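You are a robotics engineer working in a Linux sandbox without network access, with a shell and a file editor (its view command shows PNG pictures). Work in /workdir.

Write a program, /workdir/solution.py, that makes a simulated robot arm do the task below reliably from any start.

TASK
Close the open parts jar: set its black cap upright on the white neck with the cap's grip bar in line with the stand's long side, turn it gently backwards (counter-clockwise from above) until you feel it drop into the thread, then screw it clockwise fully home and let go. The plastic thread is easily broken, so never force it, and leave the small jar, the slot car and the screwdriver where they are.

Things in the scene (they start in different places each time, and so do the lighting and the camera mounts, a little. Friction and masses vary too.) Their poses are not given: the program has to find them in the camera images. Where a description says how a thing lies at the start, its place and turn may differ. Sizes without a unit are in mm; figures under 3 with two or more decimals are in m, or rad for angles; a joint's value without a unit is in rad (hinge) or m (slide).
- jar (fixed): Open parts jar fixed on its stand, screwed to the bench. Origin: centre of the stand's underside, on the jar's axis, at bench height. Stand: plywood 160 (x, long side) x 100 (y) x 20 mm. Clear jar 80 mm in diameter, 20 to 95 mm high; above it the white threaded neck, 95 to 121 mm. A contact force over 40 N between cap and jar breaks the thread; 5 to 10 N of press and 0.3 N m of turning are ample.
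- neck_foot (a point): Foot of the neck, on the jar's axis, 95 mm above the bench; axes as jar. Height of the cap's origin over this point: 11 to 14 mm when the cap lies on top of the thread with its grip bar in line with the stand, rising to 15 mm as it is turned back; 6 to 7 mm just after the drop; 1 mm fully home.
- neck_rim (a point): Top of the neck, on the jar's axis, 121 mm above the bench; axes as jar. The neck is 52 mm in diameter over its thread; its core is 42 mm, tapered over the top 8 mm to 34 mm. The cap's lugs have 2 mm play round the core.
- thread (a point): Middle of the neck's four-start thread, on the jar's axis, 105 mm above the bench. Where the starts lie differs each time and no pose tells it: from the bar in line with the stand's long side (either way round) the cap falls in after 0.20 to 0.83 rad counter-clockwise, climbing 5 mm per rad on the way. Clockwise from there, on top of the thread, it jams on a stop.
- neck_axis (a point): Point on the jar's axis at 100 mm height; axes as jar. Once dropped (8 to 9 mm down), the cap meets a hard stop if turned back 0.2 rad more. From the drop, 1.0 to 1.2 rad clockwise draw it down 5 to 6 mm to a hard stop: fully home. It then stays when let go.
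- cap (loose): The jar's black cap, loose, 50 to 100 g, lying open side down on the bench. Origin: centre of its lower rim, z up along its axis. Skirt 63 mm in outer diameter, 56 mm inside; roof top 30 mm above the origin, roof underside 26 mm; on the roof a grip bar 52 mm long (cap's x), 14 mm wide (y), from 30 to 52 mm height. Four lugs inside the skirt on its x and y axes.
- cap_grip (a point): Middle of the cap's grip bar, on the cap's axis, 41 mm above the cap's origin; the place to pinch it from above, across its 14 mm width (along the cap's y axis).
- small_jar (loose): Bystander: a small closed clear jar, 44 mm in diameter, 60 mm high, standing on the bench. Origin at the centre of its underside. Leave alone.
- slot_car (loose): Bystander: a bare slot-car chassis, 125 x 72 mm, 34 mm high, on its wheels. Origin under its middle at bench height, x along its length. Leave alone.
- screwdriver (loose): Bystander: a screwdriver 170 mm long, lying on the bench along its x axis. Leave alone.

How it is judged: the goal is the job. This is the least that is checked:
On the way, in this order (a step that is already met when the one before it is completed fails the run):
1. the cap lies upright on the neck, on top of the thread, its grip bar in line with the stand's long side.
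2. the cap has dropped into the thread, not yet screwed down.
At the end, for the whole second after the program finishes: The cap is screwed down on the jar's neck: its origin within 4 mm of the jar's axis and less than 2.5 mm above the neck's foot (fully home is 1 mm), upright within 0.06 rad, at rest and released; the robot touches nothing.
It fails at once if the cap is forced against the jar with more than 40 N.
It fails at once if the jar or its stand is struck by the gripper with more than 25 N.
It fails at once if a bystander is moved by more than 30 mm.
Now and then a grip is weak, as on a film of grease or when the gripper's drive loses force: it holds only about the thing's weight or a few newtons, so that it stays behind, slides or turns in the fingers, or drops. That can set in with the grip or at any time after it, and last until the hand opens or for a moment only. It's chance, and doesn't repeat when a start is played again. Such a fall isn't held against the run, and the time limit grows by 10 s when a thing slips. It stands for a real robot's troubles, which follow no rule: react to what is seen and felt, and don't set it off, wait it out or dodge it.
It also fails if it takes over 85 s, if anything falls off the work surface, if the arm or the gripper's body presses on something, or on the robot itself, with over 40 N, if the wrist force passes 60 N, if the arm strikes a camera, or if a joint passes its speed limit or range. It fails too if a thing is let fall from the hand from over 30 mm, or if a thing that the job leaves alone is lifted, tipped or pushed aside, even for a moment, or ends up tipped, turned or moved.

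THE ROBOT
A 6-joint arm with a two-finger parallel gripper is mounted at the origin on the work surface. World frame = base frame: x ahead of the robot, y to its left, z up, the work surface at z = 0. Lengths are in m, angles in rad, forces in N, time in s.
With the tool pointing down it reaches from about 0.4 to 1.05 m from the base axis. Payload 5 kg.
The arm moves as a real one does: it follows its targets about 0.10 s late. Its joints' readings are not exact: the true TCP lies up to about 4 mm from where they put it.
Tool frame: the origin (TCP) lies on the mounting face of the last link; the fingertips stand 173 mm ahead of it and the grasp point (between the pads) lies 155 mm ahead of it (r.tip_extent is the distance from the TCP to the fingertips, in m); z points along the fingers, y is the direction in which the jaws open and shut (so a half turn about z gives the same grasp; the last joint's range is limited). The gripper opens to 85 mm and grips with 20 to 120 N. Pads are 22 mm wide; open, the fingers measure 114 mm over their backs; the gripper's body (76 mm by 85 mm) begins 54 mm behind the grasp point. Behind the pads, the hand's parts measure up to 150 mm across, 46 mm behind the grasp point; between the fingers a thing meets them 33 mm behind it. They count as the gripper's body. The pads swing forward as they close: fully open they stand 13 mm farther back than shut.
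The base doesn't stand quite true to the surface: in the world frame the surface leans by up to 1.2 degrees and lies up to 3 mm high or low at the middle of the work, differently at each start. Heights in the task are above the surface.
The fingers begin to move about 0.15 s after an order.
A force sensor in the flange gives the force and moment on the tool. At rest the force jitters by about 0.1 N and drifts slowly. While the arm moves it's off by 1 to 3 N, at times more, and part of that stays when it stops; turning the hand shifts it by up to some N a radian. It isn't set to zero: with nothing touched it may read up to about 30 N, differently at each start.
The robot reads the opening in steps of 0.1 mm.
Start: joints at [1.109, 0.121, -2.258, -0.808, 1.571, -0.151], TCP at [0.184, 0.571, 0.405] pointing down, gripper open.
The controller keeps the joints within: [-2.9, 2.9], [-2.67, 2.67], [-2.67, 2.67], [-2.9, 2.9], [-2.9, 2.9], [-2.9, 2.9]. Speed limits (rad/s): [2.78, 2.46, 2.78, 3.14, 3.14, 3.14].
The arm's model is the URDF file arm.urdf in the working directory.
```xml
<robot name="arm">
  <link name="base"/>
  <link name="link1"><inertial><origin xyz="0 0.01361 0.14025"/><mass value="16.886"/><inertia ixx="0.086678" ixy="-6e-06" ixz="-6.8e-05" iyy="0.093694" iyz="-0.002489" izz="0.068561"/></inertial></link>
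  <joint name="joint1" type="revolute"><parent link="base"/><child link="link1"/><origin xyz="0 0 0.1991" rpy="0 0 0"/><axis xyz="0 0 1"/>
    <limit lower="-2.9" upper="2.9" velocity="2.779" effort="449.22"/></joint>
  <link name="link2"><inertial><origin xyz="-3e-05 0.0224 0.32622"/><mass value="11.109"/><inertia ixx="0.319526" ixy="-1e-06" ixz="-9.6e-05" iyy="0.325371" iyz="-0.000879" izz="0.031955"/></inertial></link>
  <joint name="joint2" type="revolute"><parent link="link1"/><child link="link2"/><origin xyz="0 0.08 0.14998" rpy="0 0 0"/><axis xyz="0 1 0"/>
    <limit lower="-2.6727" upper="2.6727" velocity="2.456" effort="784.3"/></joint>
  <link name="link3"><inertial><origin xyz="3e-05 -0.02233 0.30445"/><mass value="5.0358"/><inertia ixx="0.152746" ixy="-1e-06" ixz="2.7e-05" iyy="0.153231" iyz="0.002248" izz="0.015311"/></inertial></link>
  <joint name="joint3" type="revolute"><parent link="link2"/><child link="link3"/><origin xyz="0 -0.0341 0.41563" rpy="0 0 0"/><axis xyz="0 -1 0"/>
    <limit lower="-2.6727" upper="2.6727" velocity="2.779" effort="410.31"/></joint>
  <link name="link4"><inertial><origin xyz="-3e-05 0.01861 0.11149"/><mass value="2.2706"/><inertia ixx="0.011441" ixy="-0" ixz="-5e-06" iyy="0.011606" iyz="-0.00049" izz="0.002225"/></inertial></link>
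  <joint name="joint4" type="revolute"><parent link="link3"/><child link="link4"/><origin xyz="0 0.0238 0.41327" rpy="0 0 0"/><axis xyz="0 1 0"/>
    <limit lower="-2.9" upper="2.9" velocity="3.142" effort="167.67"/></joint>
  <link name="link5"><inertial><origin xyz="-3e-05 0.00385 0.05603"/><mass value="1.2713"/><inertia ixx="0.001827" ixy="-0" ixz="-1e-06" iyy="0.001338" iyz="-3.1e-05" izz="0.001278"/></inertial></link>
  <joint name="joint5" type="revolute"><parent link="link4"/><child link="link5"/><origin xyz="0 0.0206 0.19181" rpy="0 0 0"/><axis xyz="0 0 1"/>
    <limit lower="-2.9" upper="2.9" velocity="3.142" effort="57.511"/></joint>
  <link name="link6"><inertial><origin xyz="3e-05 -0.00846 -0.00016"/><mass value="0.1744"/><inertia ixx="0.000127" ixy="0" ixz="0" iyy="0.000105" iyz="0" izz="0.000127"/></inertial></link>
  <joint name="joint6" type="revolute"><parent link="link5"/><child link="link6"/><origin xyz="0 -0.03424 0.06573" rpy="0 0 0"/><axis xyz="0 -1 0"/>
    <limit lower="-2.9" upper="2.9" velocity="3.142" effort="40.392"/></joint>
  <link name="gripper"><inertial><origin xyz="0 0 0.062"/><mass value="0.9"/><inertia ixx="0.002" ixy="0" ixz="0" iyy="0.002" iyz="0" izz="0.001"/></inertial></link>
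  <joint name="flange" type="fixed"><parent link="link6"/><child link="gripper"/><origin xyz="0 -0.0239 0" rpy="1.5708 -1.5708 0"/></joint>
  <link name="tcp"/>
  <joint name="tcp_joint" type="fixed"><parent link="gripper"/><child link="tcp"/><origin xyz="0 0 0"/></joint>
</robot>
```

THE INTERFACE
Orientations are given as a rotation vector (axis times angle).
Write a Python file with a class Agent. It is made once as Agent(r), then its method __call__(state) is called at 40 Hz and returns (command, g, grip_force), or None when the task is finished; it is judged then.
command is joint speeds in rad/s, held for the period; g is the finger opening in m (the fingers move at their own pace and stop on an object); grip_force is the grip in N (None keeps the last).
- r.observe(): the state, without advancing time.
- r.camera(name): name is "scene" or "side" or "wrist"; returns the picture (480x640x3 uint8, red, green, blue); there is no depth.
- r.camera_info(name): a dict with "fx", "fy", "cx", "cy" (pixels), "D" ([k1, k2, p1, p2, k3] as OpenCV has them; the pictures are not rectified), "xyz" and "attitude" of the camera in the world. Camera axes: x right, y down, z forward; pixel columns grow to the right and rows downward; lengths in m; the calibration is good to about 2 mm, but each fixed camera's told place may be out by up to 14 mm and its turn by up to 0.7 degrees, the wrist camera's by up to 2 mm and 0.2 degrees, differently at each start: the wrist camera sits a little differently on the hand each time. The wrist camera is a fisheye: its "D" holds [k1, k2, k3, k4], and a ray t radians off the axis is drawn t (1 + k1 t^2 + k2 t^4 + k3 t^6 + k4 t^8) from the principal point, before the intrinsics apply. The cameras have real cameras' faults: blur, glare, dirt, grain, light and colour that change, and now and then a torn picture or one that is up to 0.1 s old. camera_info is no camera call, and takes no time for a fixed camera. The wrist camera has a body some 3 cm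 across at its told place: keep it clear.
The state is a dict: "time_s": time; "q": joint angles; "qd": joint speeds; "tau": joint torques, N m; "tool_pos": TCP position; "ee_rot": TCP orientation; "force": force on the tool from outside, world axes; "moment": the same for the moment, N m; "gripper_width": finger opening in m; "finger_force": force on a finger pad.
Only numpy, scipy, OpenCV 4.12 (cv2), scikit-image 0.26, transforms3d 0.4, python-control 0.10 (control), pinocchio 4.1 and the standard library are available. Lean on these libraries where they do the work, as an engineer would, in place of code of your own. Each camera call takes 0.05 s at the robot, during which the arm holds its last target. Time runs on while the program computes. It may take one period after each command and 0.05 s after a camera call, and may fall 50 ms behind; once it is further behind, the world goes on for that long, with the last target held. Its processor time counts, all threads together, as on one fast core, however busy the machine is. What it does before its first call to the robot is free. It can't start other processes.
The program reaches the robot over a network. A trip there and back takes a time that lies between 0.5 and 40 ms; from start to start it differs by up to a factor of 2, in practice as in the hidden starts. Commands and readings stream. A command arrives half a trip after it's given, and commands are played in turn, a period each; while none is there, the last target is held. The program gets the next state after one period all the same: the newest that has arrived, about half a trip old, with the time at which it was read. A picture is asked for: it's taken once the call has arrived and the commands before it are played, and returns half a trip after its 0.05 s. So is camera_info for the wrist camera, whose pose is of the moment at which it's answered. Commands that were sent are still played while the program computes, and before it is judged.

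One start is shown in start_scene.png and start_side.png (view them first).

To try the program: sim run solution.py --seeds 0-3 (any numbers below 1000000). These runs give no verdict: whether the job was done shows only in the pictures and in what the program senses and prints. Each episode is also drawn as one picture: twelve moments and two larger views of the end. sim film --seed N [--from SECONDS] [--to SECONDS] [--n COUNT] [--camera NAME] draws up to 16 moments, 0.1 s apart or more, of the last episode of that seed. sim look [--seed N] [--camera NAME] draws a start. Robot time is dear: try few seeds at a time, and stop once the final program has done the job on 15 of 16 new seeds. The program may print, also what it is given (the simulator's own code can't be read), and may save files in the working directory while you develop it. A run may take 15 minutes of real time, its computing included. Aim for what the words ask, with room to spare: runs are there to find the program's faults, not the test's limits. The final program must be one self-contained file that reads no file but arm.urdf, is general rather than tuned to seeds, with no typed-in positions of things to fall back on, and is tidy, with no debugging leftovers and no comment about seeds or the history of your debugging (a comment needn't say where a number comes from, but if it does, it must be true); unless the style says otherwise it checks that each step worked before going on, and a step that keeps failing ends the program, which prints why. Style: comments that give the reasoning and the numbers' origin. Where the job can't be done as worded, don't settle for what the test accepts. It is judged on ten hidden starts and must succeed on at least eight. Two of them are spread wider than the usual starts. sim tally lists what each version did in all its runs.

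View /workdir/start_scene.png

View /workdir/start_side.png

```bash
cd /workdir; ls -la; sim --help; nproc; python -V
```

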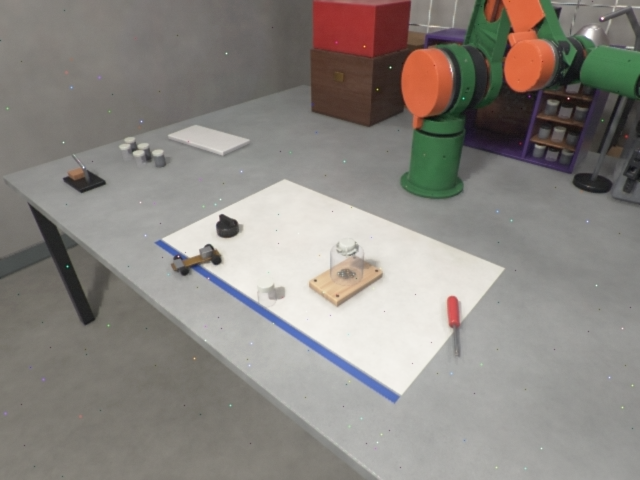

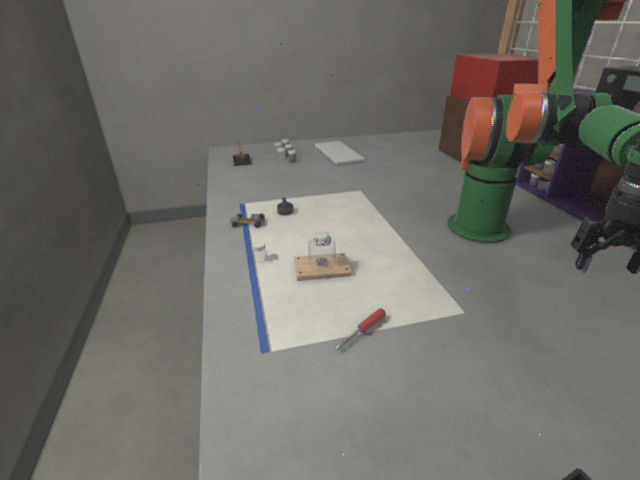

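```text
total 764
drwxr-xr-x  3 agent agent   4096 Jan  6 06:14 .
drwxr-xr-x 23 root  root    4096 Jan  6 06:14 ..
-rw-r--r--  1 agent agent   3058 Jan  1  1970 arm.urdf
drwxr-xr-x  2 agent agent   4096 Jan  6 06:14 pics
-rw-r--r--  1 agent agent 336513 Jan  1  1970 start_scene.png
-rw-r--r--  1 agent agent 425929 Jan  1  1970 start_side.png
usage: sim [-h] {run,look,film,tally} ...

positional arguments:
  {run,look,film,tally}

options:
  -h, --help            show this help message and exit
4
Python 3.13.15
```

```bash
cd /workdir; for c in run look film tally; do sim $c --help; done; ls pics; sim look --seed 1 --camera wrist; sim look --seed 1;  sim look --seed 2
```

```text
usage: sim run [-h] [--seeds SEEDS] [--film] program

positional arguments:
  program

options:
  -h, --help     show this help message and exit
  --seeds SEEDS
  --film
usage: sim look [-h] [--seed SEED] [--camera CAMERA]

options:
  -h, --help       show this help message and exit
  --seed SEED
  --camera CAMERA
usage: sim film [-h] [--seed SEED] [--from START] [--to STOP] [--n N]
                [--camera CAMERA]

options:
  -h, --help       show this help message and exit
  --seed SEED
  --from START
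  --to STOP
  --n N
  --camera CAMERA
usage: sim tally [-h] [program]

positional arguments:
  program

options:
  -h, --help  show this help message and exit
picture: /workdir/pics/look_1.png
picture: /workdir/pics/look_2.png
picture: /workdir/pics/look_3.png
```

View /workdir/pics/look_1.png

View /workdir/pics/look_2.png

View /workdir/pics/look_3.png

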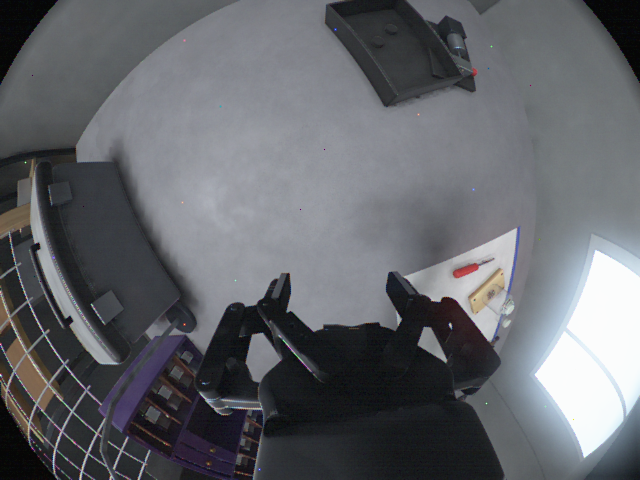

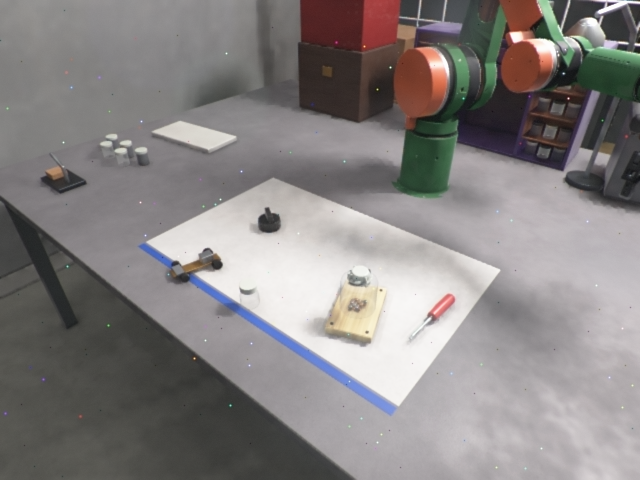

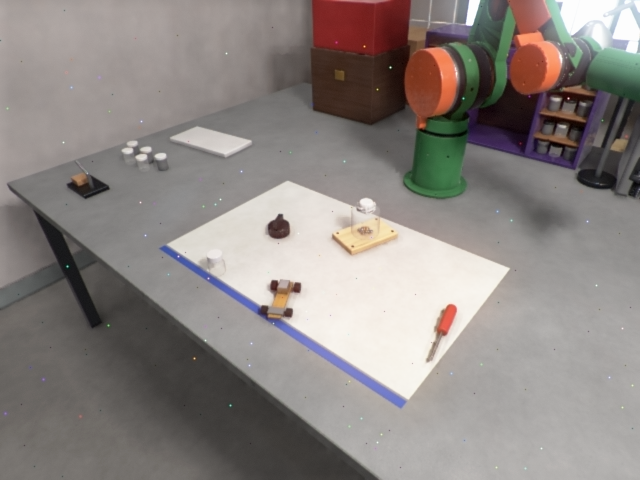

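```bash
mkdir -p /workdir/dev /workdir/data; cd /workdir; cat > dev/probe0.py <<'EOF'
import numpy as np, cv2, pickle, time
class Agent:
    def __init__(s, r):
        s.r=r
        print([a for a in dir(r) if not a.startswith('__')])
        print(r.tip_extent)
        st=r.observe(); print(st)
        d={'st':st}
        for n in ['scene','side','wrist']:
            i=r.camera_info(n); print(n,i); d[n]=(r.camera(n),i)
        pickle.dump(d,open('data/p0_%d.pkl'%(time.time()*1000%1e8),'wb'))
    def __call__(s,st):
        return None
EOF
sim run dev/probe0.py --seeds 0-1; ls data
```

```text
seed 0: ran (1.5 s)
  peaks (forces smoothed over 0.04 s; joint_speed as a share of its limit): {'wrist_N': 0.03, 'joint_speed': 0.0}
  printed:
    ['MotionError', 'camera', 'camera_info', 'observe', 'tip_extent']
    0.1734
    {'time_s': 0.0, 'q': array([ 1.10889911,  0.12127655, -2.25808406, -0.80800434,  1.57080051,
           -0.15110331]), 'qd': array([ 1.22233112e-03, -7.56107734e-04, -2.21797289e-03, -8.00351178e-04,
           -1.68993278e-03,  8.37727897e-05]), 'tau': array([-3.44323583e-02, -5.35406758e+01,  3.92874717e+01, -8.36021926e+00,
           -9.70000044e-03,  7.34241168e-03]), 'tool_pos': array([0.18350643, 0.57125168, 0.40445626]), 'ee_rot': array([ 2.53828548e+00,  1.85070603e+00, -7.83572293e-04]), 'force': array([  7.725551  ,  14.94767932, -25.04368818]), 'moment': array([ 0.37299703, -0.4634233 , -0.160996  ]), 'finger_force': 0.0, 'gripper_width': 0.08538699999999999}
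    scene {'fx': 432.27, 'fy': 431.83, 'cx': 321.58, 'cy': 240.52, 'D': array([-5.334e-02,  6.130e-02,  9.000e-05,  2.300e-04, -2.032e-02]), 'xyz': array([1.24071859, 0.56590581, 0.73119907]), 'attitude': array([-1.03203138, -2.27720447,  1.13123499])}
    side {'fx': 366.73, 'fy': 366.79, 'cx': 320.78, 'cy': 231.74, 'D': array([-3.283e-02,  3.659e-02, -2.300e-04,  3.000e-05, -1.260e-02]), 'xyz': array([0.82991027, 0.96894319, 0.66090505]), 'attitude': array([-0.26376879, -2.59653406,  1.49704717])}
    wrist {'fx': 172.96666666666664, 'fy': 172.96666666666664, 'cx': 319.5, 'cy': 239.5, 'D': array([ 0.1158, -0.0274,  0.    ,  0.    ]), 'xyz': array([0.19087464, 0.65302256, 0.37415438]), 'attitude': array([ 2.79510605, -0.4382102 , -0.06931633])}
seed 1: ran (1.49 s)
  peaks (forces smoothed over 0.04 s; joint_speed as a share of its limit): {'wrist_N': 0.03, 'joint_speed': 0.0}
  printed:
    ['MotionError', 'camera', 'camera_info', 'observe', 'tip_extent']
    0.1734
    {'time_s': 0.0, 'q': array([ 1.10890826,  0.12127193, -2.25810808, -0.80800483,  1.57080187,
           -0.15109934]), 'qd': array([-0.00031078,  0.00048618, -0.00212118, -0.00022043,  0.00259689,
            0.00196246]), 'tau': array([-7.45892608e-01, -5.24067623e+01,  3.98666411e+01, -8.37433935e+00,
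            1.18812149e-03,  1.68809068e-02]), 'tool_pos': array([0.1834972 , 0.57124551, 0.40444608]), 'ee_rot': array([ 2.53827461e+00,  1.85070819e+00, -8.10909929e-04]), 'force': array([  2.25335523, -14.17935182,  -6.45594593]), 'moment': array([-0.15553227,  0.05257031, -0.16209561]), 'finger_force': 0.0, 'gripper_width': 0.08538699999999999}
    scene {'fx': 432.27, 'fy': 431.83, 'cx': 321.58, 'cy': 240.52, 'D': array([-5.334e-02,  6.130e-02,  9.000e-05,  2.300e-04, -2.032e-02]), 'xyz': array([1.25824211, 0.55341392, 0.66639585]), 'attitude': array([-1.04843991, -2.23253665,  1.159498  ])}
    side {'fx': 366.73, 'fy': 366.79, 'cx': 320.78, 'cy': 231.74, 'D': array([-3.283e-02,  3.659e-02, -2.300e-04,  3.000e-05, -1.260e-02]), 'xyz': array([0.84007376, 0.99080383, 0.65885672]), 'attitude': array([-0.32200304, -2.58895135,  1.51773101])}
    wrist {'fx': 172.96666666666664, 'fy': 172.96666666666664, 'cx': 319.5, 'cy': 239.5, 'D': array([ 0.1158, -0.0274,  0.    ,  0.    ]), 'xyz': array([0.1908672 , 0.65301691, 0.37410909]), 'attitude': array([ 2.7950429 , -0.4381866 , -0.06934403])}
2 run
p0_16162264.pkl
p0_16164265.pkl
```

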